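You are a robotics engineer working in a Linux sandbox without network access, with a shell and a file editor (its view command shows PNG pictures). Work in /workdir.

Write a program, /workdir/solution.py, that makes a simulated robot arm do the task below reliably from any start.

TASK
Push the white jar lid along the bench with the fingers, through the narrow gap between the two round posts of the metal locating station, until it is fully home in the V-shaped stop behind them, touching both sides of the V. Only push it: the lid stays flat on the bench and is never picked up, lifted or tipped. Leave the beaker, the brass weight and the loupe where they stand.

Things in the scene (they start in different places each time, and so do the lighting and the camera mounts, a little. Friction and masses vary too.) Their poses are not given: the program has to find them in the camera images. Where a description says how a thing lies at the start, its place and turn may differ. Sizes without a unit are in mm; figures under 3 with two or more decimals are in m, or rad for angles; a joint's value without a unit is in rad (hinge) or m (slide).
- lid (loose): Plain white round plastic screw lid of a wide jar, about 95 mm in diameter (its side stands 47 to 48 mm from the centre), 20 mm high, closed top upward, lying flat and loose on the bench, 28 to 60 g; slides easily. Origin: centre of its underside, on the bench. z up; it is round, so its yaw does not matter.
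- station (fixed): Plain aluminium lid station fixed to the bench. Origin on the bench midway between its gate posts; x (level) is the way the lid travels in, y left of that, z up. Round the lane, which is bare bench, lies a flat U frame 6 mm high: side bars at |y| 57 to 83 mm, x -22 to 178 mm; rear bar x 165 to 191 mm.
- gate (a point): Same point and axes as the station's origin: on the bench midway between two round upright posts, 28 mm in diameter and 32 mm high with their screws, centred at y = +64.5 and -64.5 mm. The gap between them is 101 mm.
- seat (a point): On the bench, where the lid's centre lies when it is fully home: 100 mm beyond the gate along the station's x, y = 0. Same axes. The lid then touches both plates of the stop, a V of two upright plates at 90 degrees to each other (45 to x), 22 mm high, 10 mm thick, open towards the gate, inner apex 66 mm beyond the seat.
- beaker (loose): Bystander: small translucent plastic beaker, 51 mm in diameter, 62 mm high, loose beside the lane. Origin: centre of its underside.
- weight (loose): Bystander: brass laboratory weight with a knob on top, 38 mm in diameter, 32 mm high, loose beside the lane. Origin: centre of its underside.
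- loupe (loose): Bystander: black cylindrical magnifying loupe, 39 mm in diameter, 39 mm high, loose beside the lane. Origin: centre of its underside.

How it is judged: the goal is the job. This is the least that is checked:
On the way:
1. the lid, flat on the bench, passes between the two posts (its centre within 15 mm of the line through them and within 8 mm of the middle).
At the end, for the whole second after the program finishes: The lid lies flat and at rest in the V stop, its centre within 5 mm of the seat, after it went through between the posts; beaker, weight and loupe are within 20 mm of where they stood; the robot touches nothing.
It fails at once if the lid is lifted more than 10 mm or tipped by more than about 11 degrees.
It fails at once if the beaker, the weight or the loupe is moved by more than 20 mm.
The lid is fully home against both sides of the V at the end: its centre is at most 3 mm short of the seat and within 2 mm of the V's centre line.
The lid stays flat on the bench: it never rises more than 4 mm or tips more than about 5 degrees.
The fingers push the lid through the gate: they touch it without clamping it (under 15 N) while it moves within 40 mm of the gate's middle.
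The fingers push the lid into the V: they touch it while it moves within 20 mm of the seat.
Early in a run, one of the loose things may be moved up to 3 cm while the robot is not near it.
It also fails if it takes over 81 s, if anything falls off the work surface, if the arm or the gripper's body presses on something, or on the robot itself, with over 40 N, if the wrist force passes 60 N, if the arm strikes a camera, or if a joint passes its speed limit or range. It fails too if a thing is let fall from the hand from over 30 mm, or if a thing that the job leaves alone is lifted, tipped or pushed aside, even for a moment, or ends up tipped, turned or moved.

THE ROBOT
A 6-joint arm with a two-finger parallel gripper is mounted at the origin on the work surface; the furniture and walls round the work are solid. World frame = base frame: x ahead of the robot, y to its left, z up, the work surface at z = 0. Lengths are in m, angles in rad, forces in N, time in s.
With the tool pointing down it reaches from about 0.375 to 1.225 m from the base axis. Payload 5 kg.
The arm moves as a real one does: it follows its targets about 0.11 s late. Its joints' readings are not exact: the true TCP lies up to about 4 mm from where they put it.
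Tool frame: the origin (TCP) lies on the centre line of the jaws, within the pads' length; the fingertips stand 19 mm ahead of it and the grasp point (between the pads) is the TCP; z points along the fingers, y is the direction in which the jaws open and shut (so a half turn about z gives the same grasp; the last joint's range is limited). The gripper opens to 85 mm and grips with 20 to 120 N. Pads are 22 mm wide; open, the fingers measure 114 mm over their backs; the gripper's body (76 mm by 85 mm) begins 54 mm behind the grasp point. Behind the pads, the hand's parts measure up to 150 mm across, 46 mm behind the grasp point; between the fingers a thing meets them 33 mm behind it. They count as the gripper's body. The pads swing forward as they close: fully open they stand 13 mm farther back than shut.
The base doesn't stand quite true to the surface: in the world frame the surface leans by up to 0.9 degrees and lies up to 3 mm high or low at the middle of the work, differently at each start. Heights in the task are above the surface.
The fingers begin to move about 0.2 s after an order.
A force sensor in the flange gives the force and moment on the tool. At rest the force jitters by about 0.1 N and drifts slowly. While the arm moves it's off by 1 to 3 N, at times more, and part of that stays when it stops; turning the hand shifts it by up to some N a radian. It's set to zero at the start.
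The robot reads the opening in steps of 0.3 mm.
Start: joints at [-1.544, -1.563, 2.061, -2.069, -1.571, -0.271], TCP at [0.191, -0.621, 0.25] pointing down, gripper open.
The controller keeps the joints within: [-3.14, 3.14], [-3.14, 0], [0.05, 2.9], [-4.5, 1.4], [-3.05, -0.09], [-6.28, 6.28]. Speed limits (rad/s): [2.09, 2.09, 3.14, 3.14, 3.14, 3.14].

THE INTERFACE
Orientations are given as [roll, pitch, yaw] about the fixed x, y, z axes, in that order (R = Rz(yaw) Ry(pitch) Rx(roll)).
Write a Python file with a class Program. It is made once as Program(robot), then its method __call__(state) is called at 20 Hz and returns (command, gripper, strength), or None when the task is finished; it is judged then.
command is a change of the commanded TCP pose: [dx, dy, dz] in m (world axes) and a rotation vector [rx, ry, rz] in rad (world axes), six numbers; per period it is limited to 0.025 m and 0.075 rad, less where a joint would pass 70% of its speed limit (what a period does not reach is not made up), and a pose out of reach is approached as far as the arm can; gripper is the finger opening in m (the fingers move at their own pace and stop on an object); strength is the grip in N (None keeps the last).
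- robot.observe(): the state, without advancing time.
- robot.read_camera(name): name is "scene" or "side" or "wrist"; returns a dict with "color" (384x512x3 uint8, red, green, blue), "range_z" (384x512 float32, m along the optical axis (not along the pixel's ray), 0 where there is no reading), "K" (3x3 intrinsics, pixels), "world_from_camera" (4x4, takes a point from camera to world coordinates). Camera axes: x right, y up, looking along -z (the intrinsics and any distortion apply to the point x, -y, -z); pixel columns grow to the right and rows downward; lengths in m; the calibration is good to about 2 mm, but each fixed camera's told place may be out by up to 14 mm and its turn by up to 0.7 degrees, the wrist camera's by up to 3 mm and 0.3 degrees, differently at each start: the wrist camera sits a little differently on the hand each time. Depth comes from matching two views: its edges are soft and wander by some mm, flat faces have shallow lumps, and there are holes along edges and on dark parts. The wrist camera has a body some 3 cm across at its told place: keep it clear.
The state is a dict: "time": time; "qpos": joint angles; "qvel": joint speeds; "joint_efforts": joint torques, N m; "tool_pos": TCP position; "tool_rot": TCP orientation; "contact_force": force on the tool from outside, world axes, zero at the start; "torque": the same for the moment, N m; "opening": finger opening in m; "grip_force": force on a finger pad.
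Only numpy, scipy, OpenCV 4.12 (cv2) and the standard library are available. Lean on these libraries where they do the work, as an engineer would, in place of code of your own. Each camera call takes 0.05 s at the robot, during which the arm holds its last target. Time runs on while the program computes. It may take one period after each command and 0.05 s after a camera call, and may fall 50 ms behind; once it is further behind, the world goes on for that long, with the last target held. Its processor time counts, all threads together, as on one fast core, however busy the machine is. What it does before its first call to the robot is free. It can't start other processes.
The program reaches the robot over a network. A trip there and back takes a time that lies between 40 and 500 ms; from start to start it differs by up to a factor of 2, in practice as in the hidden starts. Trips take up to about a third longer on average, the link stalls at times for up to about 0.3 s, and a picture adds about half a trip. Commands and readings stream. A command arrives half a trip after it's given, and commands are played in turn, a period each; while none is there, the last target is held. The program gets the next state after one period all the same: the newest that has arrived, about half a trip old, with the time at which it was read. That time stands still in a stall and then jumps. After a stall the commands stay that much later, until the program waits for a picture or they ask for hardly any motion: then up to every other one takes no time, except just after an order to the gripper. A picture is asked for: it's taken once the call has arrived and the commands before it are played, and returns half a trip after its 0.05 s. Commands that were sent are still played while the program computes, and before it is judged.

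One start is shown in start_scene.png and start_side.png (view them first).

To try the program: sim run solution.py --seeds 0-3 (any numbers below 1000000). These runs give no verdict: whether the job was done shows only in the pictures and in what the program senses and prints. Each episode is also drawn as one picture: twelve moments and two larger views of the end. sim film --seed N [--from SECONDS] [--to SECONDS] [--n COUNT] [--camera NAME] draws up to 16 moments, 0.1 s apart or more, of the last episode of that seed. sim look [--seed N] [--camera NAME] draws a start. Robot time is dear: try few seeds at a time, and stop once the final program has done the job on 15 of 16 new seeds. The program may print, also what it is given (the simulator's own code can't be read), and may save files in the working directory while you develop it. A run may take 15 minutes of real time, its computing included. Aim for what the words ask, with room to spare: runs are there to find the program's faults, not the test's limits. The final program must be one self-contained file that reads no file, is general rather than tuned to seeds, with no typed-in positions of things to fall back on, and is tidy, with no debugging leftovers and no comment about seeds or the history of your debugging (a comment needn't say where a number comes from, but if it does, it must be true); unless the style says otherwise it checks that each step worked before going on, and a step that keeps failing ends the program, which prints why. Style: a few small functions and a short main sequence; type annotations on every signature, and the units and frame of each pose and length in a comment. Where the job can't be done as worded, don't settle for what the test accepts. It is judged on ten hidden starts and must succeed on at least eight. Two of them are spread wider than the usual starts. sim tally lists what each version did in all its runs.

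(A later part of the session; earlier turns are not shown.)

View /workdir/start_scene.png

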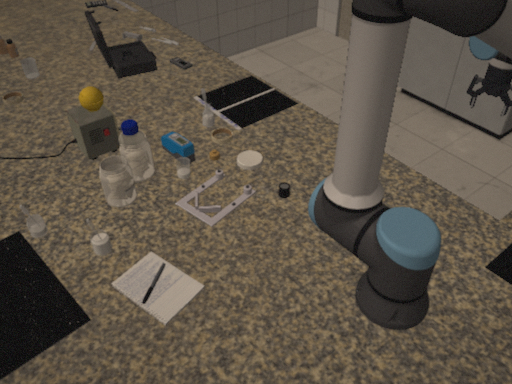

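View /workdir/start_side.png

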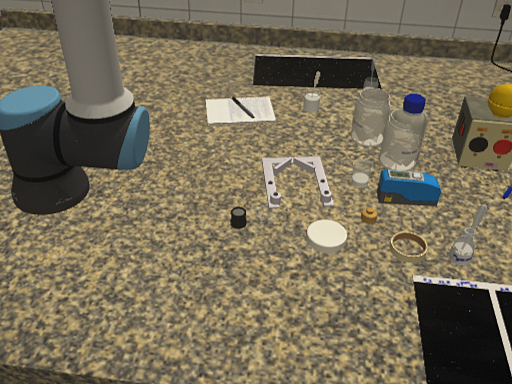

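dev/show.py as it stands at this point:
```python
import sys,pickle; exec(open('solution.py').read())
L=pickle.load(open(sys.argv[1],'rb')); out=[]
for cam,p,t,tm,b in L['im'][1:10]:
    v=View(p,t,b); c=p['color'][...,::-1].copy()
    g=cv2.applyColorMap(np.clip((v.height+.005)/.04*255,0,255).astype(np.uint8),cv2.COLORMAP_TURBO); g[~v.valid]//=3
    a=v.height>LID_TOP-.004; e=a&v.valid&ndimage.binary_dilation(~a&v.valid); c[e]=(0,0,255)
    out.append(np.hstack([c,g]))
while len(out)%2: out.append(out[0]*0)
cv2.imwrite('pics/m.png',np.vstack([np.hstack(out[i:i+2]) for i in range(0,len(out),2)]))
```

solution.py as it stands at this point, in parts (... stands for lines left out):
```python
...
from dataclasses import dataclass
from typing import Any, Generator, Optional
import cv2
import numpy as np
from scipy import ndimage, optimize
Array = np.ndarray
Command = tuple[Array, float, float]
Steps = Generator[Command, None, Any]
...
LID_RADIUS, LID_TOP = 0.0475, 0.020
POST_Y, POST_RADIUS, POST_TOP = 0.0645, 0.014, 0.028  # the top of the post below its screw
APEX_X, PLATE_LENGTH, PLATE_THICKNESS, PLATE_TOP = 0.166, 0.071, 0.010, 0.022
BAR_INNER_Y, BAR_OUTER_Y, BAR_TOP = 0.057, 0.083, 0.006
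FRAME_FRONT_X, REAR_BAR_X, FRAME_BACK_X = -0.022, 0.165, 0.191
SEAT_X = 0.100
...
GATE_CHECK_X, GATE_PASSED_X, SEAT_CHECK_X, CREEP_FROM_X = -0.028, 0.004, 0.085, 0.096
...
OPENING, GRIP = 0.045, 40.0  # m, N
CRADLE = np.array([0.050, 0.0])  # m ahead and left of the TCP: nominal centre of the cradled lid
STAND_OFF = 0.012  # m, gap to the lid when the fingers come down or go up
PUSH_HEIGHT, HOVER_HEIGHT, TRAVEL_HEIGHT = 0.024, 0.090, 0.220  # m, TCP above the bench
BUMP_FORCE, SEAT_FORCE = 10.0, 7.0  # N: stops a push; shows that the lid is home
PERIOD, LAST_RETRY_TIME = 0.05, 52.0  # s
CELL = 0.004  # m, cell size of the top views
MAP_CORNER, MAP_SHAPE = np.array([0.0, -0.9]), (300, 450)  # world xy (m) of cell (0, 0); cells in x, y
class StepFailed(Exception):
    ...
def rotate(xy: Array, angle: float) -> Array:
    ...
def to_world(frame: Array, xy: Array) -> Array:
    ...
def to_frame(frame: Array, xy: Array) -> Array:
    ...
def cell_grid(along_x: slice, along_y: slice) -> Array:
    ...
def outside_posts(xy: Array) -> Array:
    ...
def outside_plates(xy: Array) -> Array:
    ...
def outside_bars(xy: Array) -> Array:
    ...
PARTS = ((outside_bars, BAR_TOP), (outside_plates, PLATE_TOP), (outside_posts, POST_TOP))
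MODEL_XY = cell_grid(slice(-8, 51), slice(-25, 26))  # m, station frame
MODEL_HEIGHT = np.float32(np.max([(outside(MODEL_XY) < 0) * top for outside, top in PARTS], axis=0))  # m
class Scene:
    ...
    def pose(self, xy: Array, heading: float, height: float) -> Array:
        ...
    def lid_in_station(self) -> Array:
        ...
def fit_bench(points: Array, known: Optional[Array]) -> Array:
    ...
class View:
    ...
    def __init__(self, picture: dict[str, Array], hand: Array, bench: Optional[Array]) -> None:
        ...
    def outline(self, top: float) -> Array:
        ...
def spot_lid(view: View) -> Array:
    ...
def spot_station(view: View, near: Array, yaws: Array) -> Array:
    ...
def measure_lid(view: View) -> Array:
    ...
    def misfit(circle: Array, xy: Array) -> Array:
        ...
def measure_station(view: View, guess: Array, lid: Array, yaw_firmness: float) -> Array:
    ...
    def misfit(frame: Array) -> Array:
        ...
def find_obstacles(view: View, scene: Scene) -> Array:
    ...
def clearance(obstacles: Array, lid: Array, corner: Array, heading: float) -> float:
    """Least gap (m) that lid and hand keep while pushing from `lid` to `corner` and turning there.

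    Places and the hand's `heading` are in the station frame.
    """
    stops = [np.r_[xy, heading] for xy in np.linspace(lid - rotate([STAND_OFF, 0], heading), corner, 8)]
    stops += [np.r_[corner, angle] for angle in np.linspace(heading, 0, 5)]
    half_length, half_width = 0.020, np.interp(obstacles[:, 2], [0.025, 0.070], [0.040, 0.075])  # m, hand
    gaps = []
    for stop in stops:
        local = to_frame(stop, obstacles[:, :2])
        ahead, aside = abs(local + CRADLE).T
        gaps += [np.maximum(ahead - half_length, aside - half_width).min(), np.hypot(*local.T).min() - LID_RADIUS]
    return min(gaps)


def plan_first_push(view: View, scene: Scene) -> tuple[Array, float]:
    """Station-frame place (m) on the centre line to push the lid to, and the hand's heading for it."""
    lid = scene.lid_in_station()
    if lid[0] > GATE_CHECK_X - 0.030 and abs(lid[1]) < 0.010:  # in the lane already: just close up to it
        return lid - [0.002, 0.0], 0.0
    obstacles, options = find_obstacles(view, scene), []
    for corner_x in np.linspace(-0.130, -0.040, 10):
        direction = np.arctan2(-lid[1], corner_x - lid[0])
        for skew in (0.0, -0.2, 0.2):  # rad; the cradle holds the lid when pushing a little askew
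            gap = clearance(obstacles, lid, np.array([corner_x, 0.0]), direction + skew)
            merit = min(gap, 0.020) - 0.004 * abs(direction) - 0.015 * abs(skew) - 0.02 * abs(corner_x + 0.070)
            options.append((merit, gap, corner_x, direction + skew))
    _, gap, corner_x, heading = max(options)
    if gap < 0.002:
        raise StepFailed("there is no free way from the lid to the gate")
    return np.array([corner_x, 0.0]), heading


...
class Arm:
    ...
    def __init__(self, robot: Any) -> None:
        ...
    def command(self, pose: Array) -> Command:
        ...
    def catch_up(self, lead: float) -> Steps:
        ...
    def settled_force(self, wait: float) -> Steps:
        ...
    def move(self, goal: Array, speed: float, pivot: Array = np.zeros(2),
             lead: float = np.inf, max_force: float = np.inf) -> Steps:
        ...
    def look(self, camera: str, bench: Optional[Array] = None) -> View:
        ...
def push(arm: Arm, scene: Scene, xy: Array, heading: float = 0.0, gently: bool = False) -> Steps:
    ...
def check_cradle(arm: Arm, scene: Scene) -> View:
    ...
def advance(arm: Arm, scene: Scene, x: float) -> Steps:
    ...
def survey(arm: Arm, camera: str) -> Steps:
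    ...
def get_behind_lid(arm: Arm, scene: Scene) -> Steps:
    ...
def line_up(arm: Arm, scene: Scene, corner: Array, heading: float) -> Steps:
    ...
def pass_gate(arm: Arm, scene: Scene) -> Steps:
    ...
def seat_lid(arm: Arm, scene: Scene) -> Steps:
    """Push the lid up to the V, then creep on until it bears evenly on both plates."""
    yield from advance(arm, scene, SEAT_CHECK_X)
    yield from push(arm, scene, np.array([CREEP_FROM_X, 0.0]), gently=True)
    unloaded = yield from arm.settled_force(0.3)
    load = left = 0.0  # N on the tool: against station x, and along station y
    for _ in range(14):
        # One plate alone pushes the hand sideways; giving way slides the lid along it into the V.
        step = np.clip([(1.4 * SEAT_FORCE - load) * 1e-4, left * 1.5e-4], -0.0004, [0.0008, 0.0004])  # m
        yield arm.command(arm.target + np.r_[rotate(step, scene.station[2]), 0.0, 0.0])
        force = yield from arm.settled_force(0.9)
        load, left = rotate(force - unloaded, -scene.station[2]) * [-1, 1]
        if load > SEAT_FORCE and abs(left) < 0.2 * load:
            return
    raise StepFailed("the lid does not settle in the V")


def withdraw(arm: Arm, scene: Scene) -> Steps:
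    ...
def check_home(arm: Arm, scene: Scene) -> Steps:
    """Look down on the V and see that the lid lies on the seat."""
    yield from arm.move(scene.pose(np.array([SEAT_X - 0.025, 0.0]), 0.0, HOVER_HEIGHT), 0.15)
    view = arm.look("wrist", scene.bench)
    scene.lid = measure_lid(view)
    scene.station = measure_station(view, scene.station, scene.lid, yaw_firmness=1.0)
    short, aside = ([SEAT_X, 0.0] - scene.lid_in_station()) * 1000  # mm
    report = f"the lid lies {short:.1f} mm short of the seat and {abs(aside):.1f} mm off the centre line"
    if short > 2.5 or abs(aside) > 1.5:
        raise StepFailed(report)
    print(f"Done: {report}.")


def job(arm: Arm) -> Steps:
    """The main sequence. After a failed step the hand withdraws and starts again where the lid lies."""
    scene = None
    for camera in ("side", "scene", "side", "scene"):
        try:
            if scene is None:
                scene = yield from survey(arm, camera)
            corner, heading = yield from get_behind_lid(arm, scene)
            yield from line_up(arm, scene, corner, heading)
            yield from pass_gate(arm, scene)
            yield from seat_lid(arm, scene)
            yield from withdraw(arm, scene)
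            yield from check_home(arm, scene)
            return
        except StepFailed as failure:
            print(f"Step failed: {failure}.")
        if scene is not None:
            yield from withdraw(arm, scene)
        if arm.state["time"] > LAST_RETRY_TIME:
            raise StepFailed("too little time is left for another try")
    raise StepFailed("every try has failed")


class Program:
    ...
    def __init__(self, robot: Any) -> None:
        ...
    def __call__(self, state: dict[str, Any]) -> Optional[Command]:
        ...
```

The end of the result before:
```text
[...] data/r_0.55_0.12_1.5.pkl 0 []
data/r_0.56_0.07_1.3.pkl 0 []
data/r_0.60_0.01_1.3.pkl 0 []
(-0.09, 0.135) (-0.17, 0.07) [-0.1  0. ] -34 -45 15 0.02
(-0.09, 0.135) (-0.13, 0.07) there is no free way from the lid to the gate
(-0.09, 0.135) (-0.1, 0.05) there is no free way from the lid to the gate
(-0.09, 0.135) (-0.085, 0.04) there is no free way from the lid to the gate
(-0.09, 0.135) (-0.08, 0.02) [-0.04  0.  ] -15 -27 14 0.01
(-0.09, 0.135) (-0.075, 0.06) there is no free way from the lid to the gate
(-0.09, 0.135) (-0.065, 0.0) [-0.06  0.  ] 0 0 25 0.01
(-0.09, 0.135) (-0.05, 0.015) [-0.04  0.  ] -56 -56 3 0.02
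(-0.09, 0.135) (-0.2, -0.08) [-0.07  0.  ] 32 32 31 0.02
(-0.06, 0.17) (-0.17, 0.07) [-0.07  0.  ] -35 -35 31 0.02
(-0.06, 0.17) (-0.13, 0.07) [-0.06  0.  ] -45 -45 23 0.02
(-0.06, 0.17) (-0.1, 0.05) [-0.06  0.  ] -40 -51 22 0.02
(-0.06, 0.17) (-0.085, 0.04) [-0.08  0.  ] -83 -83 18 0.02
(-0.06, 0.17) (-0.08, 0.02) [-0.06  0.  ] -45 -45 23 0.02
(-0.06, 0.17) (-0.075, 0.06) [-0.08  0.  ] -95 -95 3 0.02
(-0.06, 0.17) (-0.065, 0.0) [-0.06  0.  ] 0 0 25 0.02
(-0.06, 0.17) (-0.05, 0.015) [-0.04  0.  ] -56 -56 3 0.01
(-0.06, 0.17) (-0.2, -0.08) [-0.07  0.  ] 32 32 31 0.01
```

```bash
cd /workdir; python3 - <<'E'
s=open('solution.py').read()
s=s.replace('''    half_length, half_width = 0.020, np.interp(obstacles[:, 2], [0.025, 0.070], [0.040, 0.075])  # m, hand
''','''    half_length = 0.020  # m, of the hand; its half width grows with the height above the bench
    half_width = np.interp(obstacles[:, 2], [0.025, 0.040, 0.065, 0.075], [0.040, 0.060, 0.060, 0.075])
''')
open('solution.py','w').write(s)
E
cat > dev/fa.py <<'E'

_lu=line_up; _n=[0]
def line_up(arm,scene,corner,heading):
    _n[0]+=1
    if _n[0]==1:
        yield from _lu(arm,scene,corner,heading); raise StepFailed('injected')
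    yield from _lu(arm,scene,corner,heading)
_p2=plan_first_push
def plan_first_push(v,scene):
    if _n[0]==0:
        c=np.array([-.105,.07]); d=c-scene.lid_in_station(); return c,np.arctan2(d[1],d[0])
    return _p2(v,scene)
E
cat > dev/fb.py <<'E'

_a2=advance; _done=set()
def advance(arm,scene,x):
    yield from _a2(arm,scene,x)
    if x not in _done:
        _done.add(x); scene.station[:2]=to_world(scene.station,[0,.006 if x<0 else -.0025])
E
cat solution.py dev/tail.py dev/fa.py > dev/runa.py; cat solution.py dev/tail.py dev/fb.py > dev/runb.py; sim run dev/runa.py --seeds 7; sim run dev/runb.py --seeds 8
```

```text
seed 7: ran (20.62 s, 0.31 s of it while the program computed)
  peaks (forces smoothed over 0.04 s; joint_speed as a share of its limit): {'wrist_N': 2.33, 'joint_speed': 0.39}
  printed:
    Step failed: injected.
    Step failed: there is no free way from the lid to the gate.
    Step failed: there is no free way from the lid to the gate.
    Step failed: there is no free way from the lid to the gate.
    Giving up: every try has failed.
    log x
seed 7 drawn, picture: /workdir/pics/film_11_7.png
1 run
seed 8: ran (36.46 s, 0.28 s of it while the program computed)
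  peaks (forces smoothed over 0.04 s; joint_speed as a share of its limit): {'wrist_N': 8.51, 'joint_speed': 0.28}
  printed:
    station [0.488 0.005 1.74 ] lid [-125.9  -13.1] corner [-0.07  0.  ] heading 13 gap 31
    t 16.2 lid [-26.6   1. ] cradle [50.2  0.2] dstation [-0.7 -1.6]
    gate dF 2.0 pad 0.07407642260659486
    t 23.8 lid [85.   4.9] cradle [50.2  0.1] dstation [-0.1 -4.9]
    seat [[-0.1, 0.0], [-0.3, 0.0], [-0.2, -0.2], [-1.6, 0.9], [-6.0, 1.6], [-8.6, 1.3]]
    Done: the lid lies -0.4 mm short of the seat and 0.0 mm off the centre line.
    log 0.49_0.00_1.7
seed 8 drawn, picture: /workdir/pics/film_12_8.png
1 run
```

```bash
cd /workdir; python3 dev/show.py data/r_x.pkl
```

View /workdir/pics/m.png

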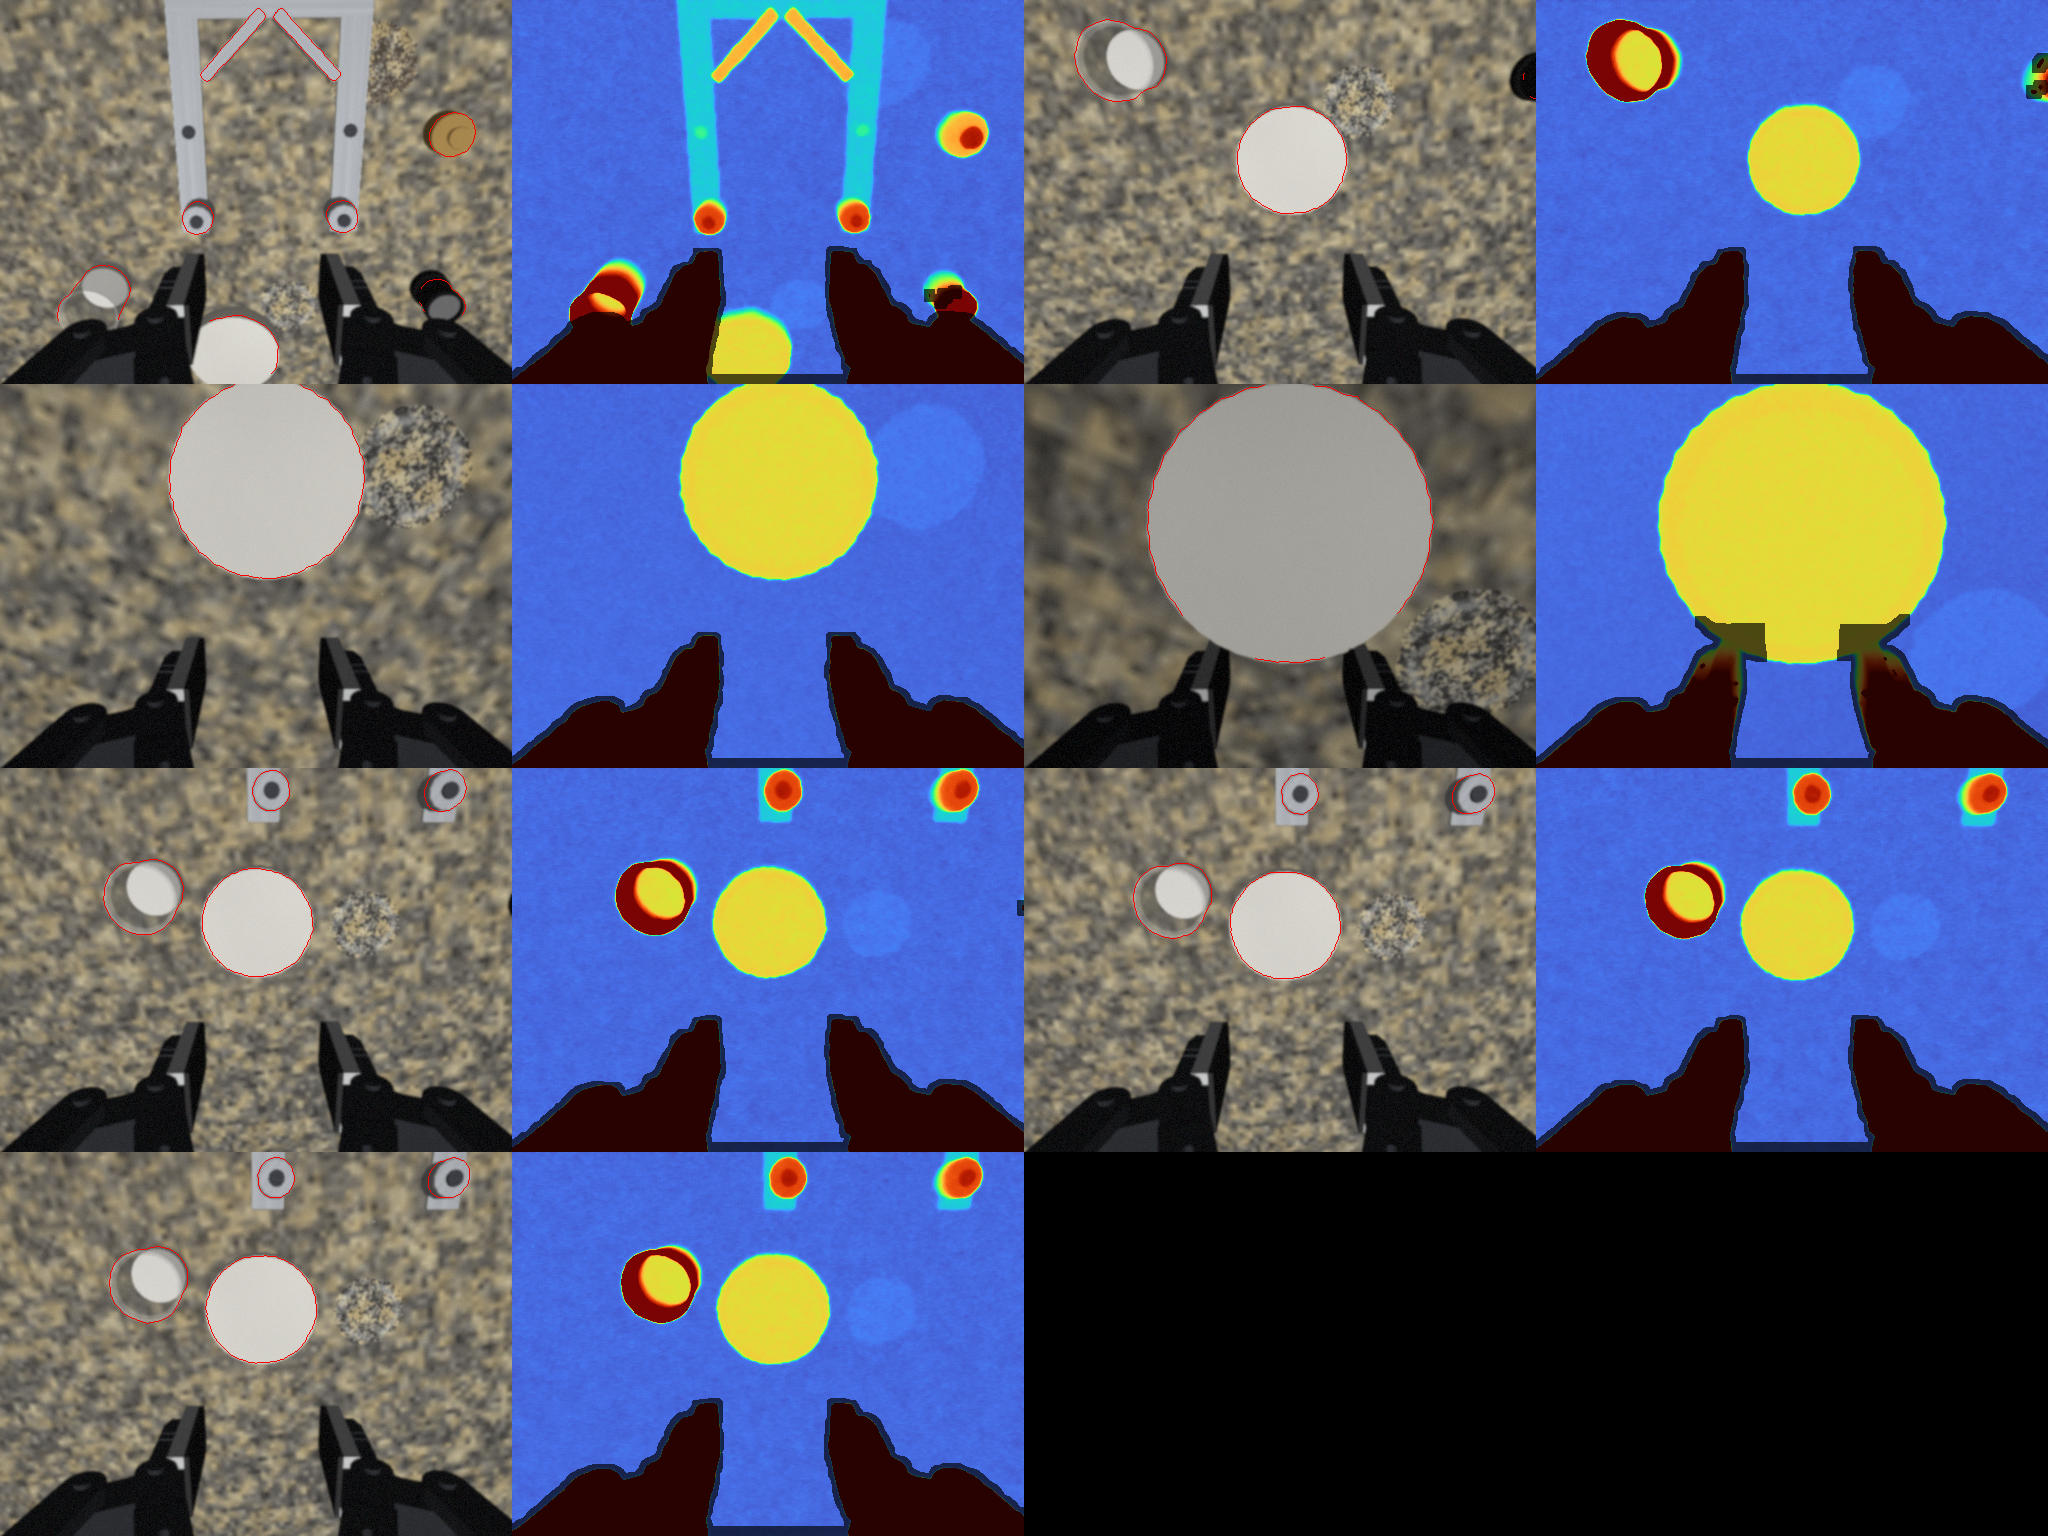

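```bash
cd /workdir; cat > dev/t4.py <<'E'
import glob,pickle; exec(open('solution.py').read())
for f in sorted(glob.glob('data/r_*')):
    L=pickle.load(open(f,'rb')); c=View(L['im'][0][1],L['im'][0][2],None); l0=spot_lid(c); s0=spot_station(c,l0,np.radians(np.arange(0,360,5)))
    s0=np.r_[s0[:2],L['station'][2]] if L['station'] is not None else s0
    lab,n=ndimage.label(c.top_height>.024); out=[]
    for k in range(1,n+1):
        ij=np.argwhere(lab==k)
        if 8<len(ij)<500:
            w=MAP_CORNER+CELL*ij; p=to_frame(s0,np.array([w[:,0].mean(),w[:,1].min()+.02]))
            if -.25<p[0]<.15 and .09<abs(p[1])<.25: out.append((p*1e3).round().astype(int).tolist())
    print((to_frame(s0,l0)*1e3).round(),out)
E
python3 dev/t4.py
cat > dev/t5.py <<'E'
import sys
for name,sk in (('.2','(0.0, -0.2, 0.2)'),('.35','(0.0, -0.2, 0.2, -0.35, 0.35)')):
  exec(open('solution.py').read().replace('(0.0, -0.2, 0.2)',sk))
  base=np.dstack([MODEL_XY,MODEL_HEIGHT])[MODEL_HEIGHT>0]; base=base[base[:,0]<.02]; a=np.linspace(0,6.28,24); rng=np.random.default_rng(0)
  for Y,X in ((.042,(-.17,-.115)),(.065,(-.185,-.10))):
    bad=0;N=400
    for _ in range(N):
        r,h=[(.0255,.062),(.019,.032),(.0195,.039)][rng.integers(3)]
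        while True:
            l=np.array([rng.uniform(*X),rng.uniform(-Y,Y)]); b=np.array([rng.uniform(-.12,-.04),rng.uniform(.125,.18)*np.sign(l[1])])
            k=rng.integers(4); t=rng.uniform(0,6.28); d=rng.uniform(.01,.03)*np.array([np.cos(t),np.sin(t)])
            if k==0:l+=d
            if k==1:b+=d
            if np.linalg.norm(l-b)>.0475+r+.015: break
        find_obstacles=lambda v,s: np.r_[base,np.c_[b[0]+r*np.cos(a),b[1]+r*np.sin(a),a*0+h]]
        try: plan_first_push(None,Scene(np.zeros(3),np.zeros(3),l,CRADLE))
        except StepFailed: bad+=1
    print(name,Y,bad/N)
E
python3 dev/t5.py
```

```text
[-164.   -7.] [[-92, 181], [-73, -144], [58, -156]]
[-128.  -13.] [[-94, 162], [62, -162], [-85, -167]]
[-156.   -7.] [[-20, 169], [-79, 154], [-6, 130], [61, -166], [-81, -155]]
[-164.   -3.] [[-76, 162], [-87, -151], [61, -150], [-35, -157]]
[-116.   13.] [[-58, 156], [-95, -151], [54, -166]]
[-140.  -14.] [[-62, 166], [-83, -157], [77, -153]]
[-129.   45.] [[-76, 173], [-63, -165], [65, -160]]
[-140.   22.] [[-85, 165], [-81, -160], [81, -151]]
[-156.   32.] [[-81, 157], [-77, -165], [84, -154]]
.2 0.042 0.0
.2 0.065 0.0025
.35 0.042 0.0
.35 0.065 0.0025
```

```bash
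cd /workdir; sed -i 's/\[-.105,.07\]/[-.11,-.06]/' dev/fa.py; cat >> dev/fa.py <<'E'
LAST_RETRY_TIME=70
_ch=check_home; _k=[0]
def check_home(arm,scene):
    yield from _ch(arm,scene); _k[0]+=1; print('t',arm.state['time'])
    if _k[0]==1: raise StepFailed('injected 2')
E
cat solution.py dev/tail.py dev/fa.py > dev/runa.py; sim run dev/runa.py --seeds 9
```

```text
seed 9: ran (73.92 s, 0.29 s of it while the program computed)
  peaks (forces smoothed over 0.04 s; joint_speed as a share of its limit): {'wrist_N': 8.87, 'joint_speed': 0.34}
  printed:
    Step failed: injected.
    station [0.613 0.065 1.736] lid [-106.5  -63.9] corner [-0.06  0.  ] heading 43 gap 19
    t 31.3 lid [-26.7   0.4] cradle [50.9 -1.4] dstation [-1.1 -1.9]
    gate dF 2.2 pad 0.057805078040473745
    t 38.6 lid [85.  -0.8] cradle [50.6 -1.4] dstation [-0.3  0.8]
    seat [[-0.2, 0.4], [-0.2, 0.1], [-0.1, 0.1], [-0.2, 0.1], [-0.8, 0.3], [-3.5, 1.2], [-7.2, 1.5], [-8.8, 0.9]]
    Done: the lid lies -0.5 mm short of the seat and 0.1 mm off the centre line.
    t 51.475
    Step failed: injected 2.
    station [0.613 0.064 1.736] lid [101.6   1.1] corner [0.1   0.001] heading 0 gap 0
    Step failed: the arm does not reach its target.
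    station [0.613 0.064 1.736] lid [101.5   1.2] corner [0.1   0.001] heading 0 gap 0
    Step failed: the arm does not reach its target.
    Giving up: too little time is left for another try.
    log 0.61_0.06_1.7
seed 9 drawn, picture: /workdir/pics/film_13_9.png
1 run
```

```bash
cd /workdir; python3 - <<'E'
s=open('solution.py').read()
s=s.replace('''    yield from advance(arm, scene, SEAT_CHECK_X)
    yield from push(arm, scene, np.array([CREEP''','''    yield from push(arm, scene, np.array([CREEP''')
s=s.replace('''            yield from line_up(arm, scene, corner, heading)
            yield from pass_gate(arm, scene)
''','''            if scene.lid_in_station()[0] < SEAT_CHECK_X + 0.005:
                yield from line_up(arm, scene, corner, heading)
                yield from pass_gate(arm, scene)
                yield from advance(arm, scene, SEAT_CHECK_X)
''')
s=s.replace('''    print(f"Done: {report}.")''','''    print(f"Done: {report}.")''')
s=s.replace('''    short, aside = ([SEAT_X, 0.0] - scene.lid_in_station()) * 1000  # mm
    report = f"the lid lies {short:.1f} mm short of the seat and {abs(aside):.1f} mm off the centre line"
    if short > 2.5 or abs(aside) > 1.5:''','''    along, aside = (scene.lid_in_station() - [SEAT_X, 0.0]) * 1000  # mm
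    report = f"the lid lies {along:+.1f} mm along the lane and {aside:+.1f} mm across it from the seat"
    if abs(along) > 2.5 or abs(aside) > 1.5:''')
open('solution.py','w').write(s)
E
cat > dev/fc.py <<'E'

_ch=check_home; _k=[0]
def check_home(arm,scene):
    yield from _ch(arm,scene); _k[0]+=1; print('t',arm.state['time'])
    if _k[0]==1: raise StepFailed('injected')
E
cat solution.py dev/tail.py dev/fc.py > dev/runa.py; sim run dev/runa.py --seeds 9
```

```text
seed 9: ran (52.68 s, 0.28 s of it while the program computed)
  peaks (forces smoothed over 0.04 s; joint_speed as a share of its limit): {'wrist_N': 8.73, 'joint_speed': 0.31}
  printed:
    station [0.613 0.065 1.736] lid [-133.1   39.7] corner [-0.06  0.  ] heading -29 gap 25
    t 16.7 lid [-26.8   5. ] cradle [51.   0.6] dstation [-1.2 -2. ]
    gate dF 1.9 pad 0.06075219549444455
    t 24.1 lid [85.2 -0.7] cradle [51.1  0.7] dstation [-0.2  0.9]
    seat [[0.1, 0.2], [0.2, -0.0], [0.2, -0.0], [0.0, -0.1], [-1.9, 0.2], [-6.3, 0.4], [-8.6, 0.5]]
    Done: the lid lies -0.2 mm along the lane and -0.1 mm across it from the seat.
    t 35.8083
    Step failed: injected.
    station [0.613 0.064 1.736] lid [100.8   0.9] corner [0.099 0.001] heading 0 gap 1
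    seat [[0.0, -0.1], [0.0, 0.1], [0.1, -0.2], [-0.3, -0.2], [-3.5, -0.6], [-7.5, -0.5]]
    Done: the lid lies -0.2 mm along the lane and -0.1 mm across it from the seat.
    t 50.8833
    log 0.61_0.06_1.7
seed 9 drawn, picture: /workdir/pics/film_14_9.png
1 run
```

```bash
cd /workdir; cat > dev/t6.py <<'E'
import glob,pickle; exec(open('solution.py').read())
for f in sorted(glob.glob('data/r_0*')):
    L=pickle.load(open(f,'rb')); o=[]
    if len(L['im'][0])<5: continue
    for cam,p,t,tm,b in L['im'][1:]:
        if b is None: continue
        v=View(p,t,b); l=measure_lid(v); c=to_frame(t,l)
        if t[3]<.04: o.append((round(np.degrees(t[2]-L['station'][2])),(c*1e3).round(1).tolist(),(to_frame(L['station'],l)*1e3).round(1).tolist()))
    T=np.array([s['time'] for s,_ in L['st']]); print(f[5:],o)
E
python3 dev/t6.py
```

```text
r_0.46_0.15_1.4.pkl [(8, [52.4, 0.1], [-66.9, 1.3]), (0, [52.5, 0.7], [-27.2, 1.4]), (0, [52.3, 0.6], [85.4, -1.6])]
r_0.49_0.00_1.7.pkl [(13, [49.5, 0.8], [-69.8, 0.7]), (0, [50.2, 0.2], [-26.5, -0.5]), (0, [50.2, 0.1], [85.0, 4.4])]
r_0.49_0.03_1.8.pkl [(8, [50.4, 3.0], [-89.5, 3.7]), (0, [49.6, 3.0], [-28.3, 0.6]), (0, [49.6, 3.0], [84.9, -1.4])]
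r_0.49_0.14_1.6.pkl [(5, [51.4, 1.5], [-68.2, 2.5]), (0, [50.8, 1.4], [-28.2, 0.8]), (0, [50.6, 1.4], [85.4, -1.5])]
r_0.55_0.12_1.5.pkl [(-14, [51.0, -1.8], [-69.2, -1.0]), (0, [50.2, -0.9], [-28.6, 2.0]), (0, [50.0, -0.8], [85.2, -1.2])]
r_0.56_0.07_1.3.pkl [(11, [52.0, 1.1], [-67.8, 2.5]), (0, [51.2, 0.7], [-28.3, 0.6]), (0, [51.2, 0.7], [85.6, -1.0])]
r_0.60_0.01_1.3.pkl [(-23, [48.9, -0.7], [-90.9, 0.3]), (0, [48.1, 0.6], [-28.4, 1.9]), (0, [48.3, 0.7], [85.4, -1.3])]
r_0.61_0.06_1.7.pkl [(-29, [51.0, -2.4], [-59.1, -2.1]), (0, [51.0, 0.6], [-26.9, 3.5]), (0, [51.1, 0.7], [84.9, -1.3])]
```

```bash
cd /workdir; awk 'length>118' solution.py; sim run solution.py --seeds 100-107
```

```text
seed 100: ran (35.01 s, 0.21 s of it while the program computed)
  peaks (forces smoothed over 0.04 s; joint_speed as a share of its limit): {'wrist_N': 9.5, 'joint_speed': 0.41}
  printed:
    Done: the lid lies -0.0 mm along the lane and +0.6 mm across it from the seat.
seed 101: ran (37.91 s, 0.15 s of it while the program computed)
  peaks (forces smoothed over 0.04 s; joint_speed as a share of its limit): {'wrist_N': 8.92, 'joint_speed': 0.39}
  printed:
    Done: the lid lies +0.2 mm along the lane and -0.4 mm across it from the seat.
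seed 102: ran (36.58 s, 0.23 s of it while the program computed)
  peaks (forces smoothed over 0.04 s; joint_speed as a share of its limit): {'wrist_N': 7.49, 'joint_speed': 0.29}
  printed:
    Done: the lid lies -1.0 mm along the lane and -0.2 mm across it from the seat.
seed 103: ran (40.39 s, 0.24 s of it while the program computed)
  peaks (forces smoothed over 0.04 s; joint_speed as a share of its limit): {'wrist_N': 7.3, 'joint_speed': 0.3}
  printed:
    Done: the lid lies -0.4 mm along the lane and +0.0 mm across it from the seat.
seed 104: ran (35.8 s, 0.13 s of it while the program computed)
  peaks (forces smoothed over 0.04 s; joint_speed as a share of its limit): {'wrist_N': 8.5, 'joint_speed': 0.39}
  printed:
    Done: the lid lies -0.7 mm along the lane and -0.5 mm across it from the seat.
seed 105: ran (39.2 s, 0.18 s of it while the program computed)
  peaks (forces smoothed over 0.04 s; joint_speed as a share of its limit): {'wrist_N': 8.62, 'joint_speed': 0.34}
  printed:
    Done: the lid lies +0.3 mm along the lane and -0.1 mm across it from the seat.
seed 106: ran (38.78 s, 0.2 s of it while the program computed)
  peaks (forces smoothed over 0.04 s; joint_speed as a share of its limit): {'wrist_N': 8.65, 'joint_speed': 0.31}
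  printed:
    Done: the lid lies -0.8 mm along the lane and -0.1 mm across it from the seat.
seed 107: ran (37.62 s, 0.15 s of it while the program computed)
  peaks (forces smoothed over 0.04 s; joint_speed as a share of its limit): {'wrist_N': 9.05, 'joint_speed': 0.37}
  printed:
    Done: the lid lies +0.3 mm along the lane and -0.2 mm across it from the seat.
seed 100 drawn, picture: /workdir/pics/film_22_100.png
seed 101 drawn, picture: /workdir/pics/film_22_101.png
seed 102 drawn, picture: /workdir/pics/film_22_102.png
seed 103 drawn, picture: /workdir/pics/film_22_103.png
seed 104 drawn, picture: /workdir/pics/film_22_104.png
seed 105 drawn, picture: /workdir/pics/film_22_105.png
seed 106 drawn, picture: /workdir/pics/film_22_106.png
seed 107 drawn, picture: /workdir/pics/film_22_107.png
8 run
```

```bash
cd /workdir; sim run solution.py --seeds 108-115 | grep -v drawn; python3 -c "
import cv2,glob,numpy as np
fs=[sorted(glob.glob(f'pics/film_*_{s}.png'))[-1] for s in range(100,116)]
I=[cv2.imread(f) for f in fs]
W=[cv2.resize(i[675:1125,:600],(480,360)) for i in I]
cv2.imwrite('pics/a.png',np.vstack([np.hstack(W[k:k+4]) for k in range(0,16,4)]))
S=[cv2.resize(np.hstack([i[85:185,70:200],i[450+85:450+185,900+70:900+200]]),None,fx=1.9,fy=1.9,interpolation=cv2.INTER_CUBIC) for i in I]
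cv2.imwrite('pics/b.png',np.vstack([np.hstack(S[k:k+4]) for k in range(0,16,4)]))"
```

View /workdir/pics/a.png

View /workdir/pics/b.png

```text
seed 108: ran (37.32 s, 0.17 s of it while the program computed)
  peaks (forces smoothed over 0.04 s; joint_speed as a share of its limit): {'wrist_N': 7.42, 'joint_speed': 0.38}
  printed:
    Done: the lid lies +0.5 mm along the lane and +0.2 mm across it from the seat.
seed 109: ran (40.16 s, 0.14 s of it while the program computed)
  peaks (forces smoothed over 0.04 s; joint_speed as a share of its limit): {'wrist_N': 8.86, 'joint_speed': 0.39}
  printed:
    Done: the lid lies -0.0 mm along the lane and -0.3 mm across it from the seat.
seed 110: ran (37.04 s, 0.21 s of it while the program computed)
  peaks (forces smoothed over 0.04 s; joint_speed as a share of its limit): {'wrist_N': 8.61, 'joint_speed': 0.37}
  printed:
    Done: the lid lies +0.1 mm along the lane and +0.1 mm across it from the seat.
seed 111: ran (40.48 s, 0.22 s of it while the program computed)
  peaks (forces smoothed over 0.04 s; joint_speed as a share of its limit): {'wrist_N': 9.34, 'joint_speed': 0.37}
  printed:
    Done: the lid lies +0.0 mm along the lane and -0.5 mm across it from the seat.
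seed 112: ran (37.56 s, 0.12 s of it while the program computed)
  peaks (forces smoothed over 0.04 s; joint_speed as a share of its limit): {'wrist_N': 9.45, 'joint_speed': 0.34}
  printed:
    Done: the lid lies +0.7 mm along the lane and -0.0 mm across it from the seat.
seed 113: ran (36.12 s, 0.22 s of it while the program computed)
  peaks (forces smoothed over 0.04 s; joint_speed as a share of its limit): {'wrist_N': 8.1, 'joint_speed': 0.31}
  printed:
    Done: the lid lies -0.9 mm along the lane and +0.0 mm across it from the seat.
seed 114: ran (37.11 s, 0.12 s of it while the program computed)
  peaks (forces smoothed over 0.04 s; joint_speed as a share of its limit): {'wrist_N': 8.2, 'joint_speed': 0.27}
  printed:
    Done: the lid lies +0.0 mm along the lane and +0.1 mm across it from the seat.
seed 115: ran (57.21 s, 0.16 s of it while the program computed)
  peaks (forces smoothed over 0.04 s; joint_speed as a share of its limit): {'wrist_N': 9.66, 'joint_speed': 0.38}
  printed:
    Step failed: the station's outline does not fit the picture.
    Step failed: what was taken for the lid has the wrong size.
    Done: the lid lies +0.2 mm along the lane and -0.6 mm across it from the seat.
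8 run
```

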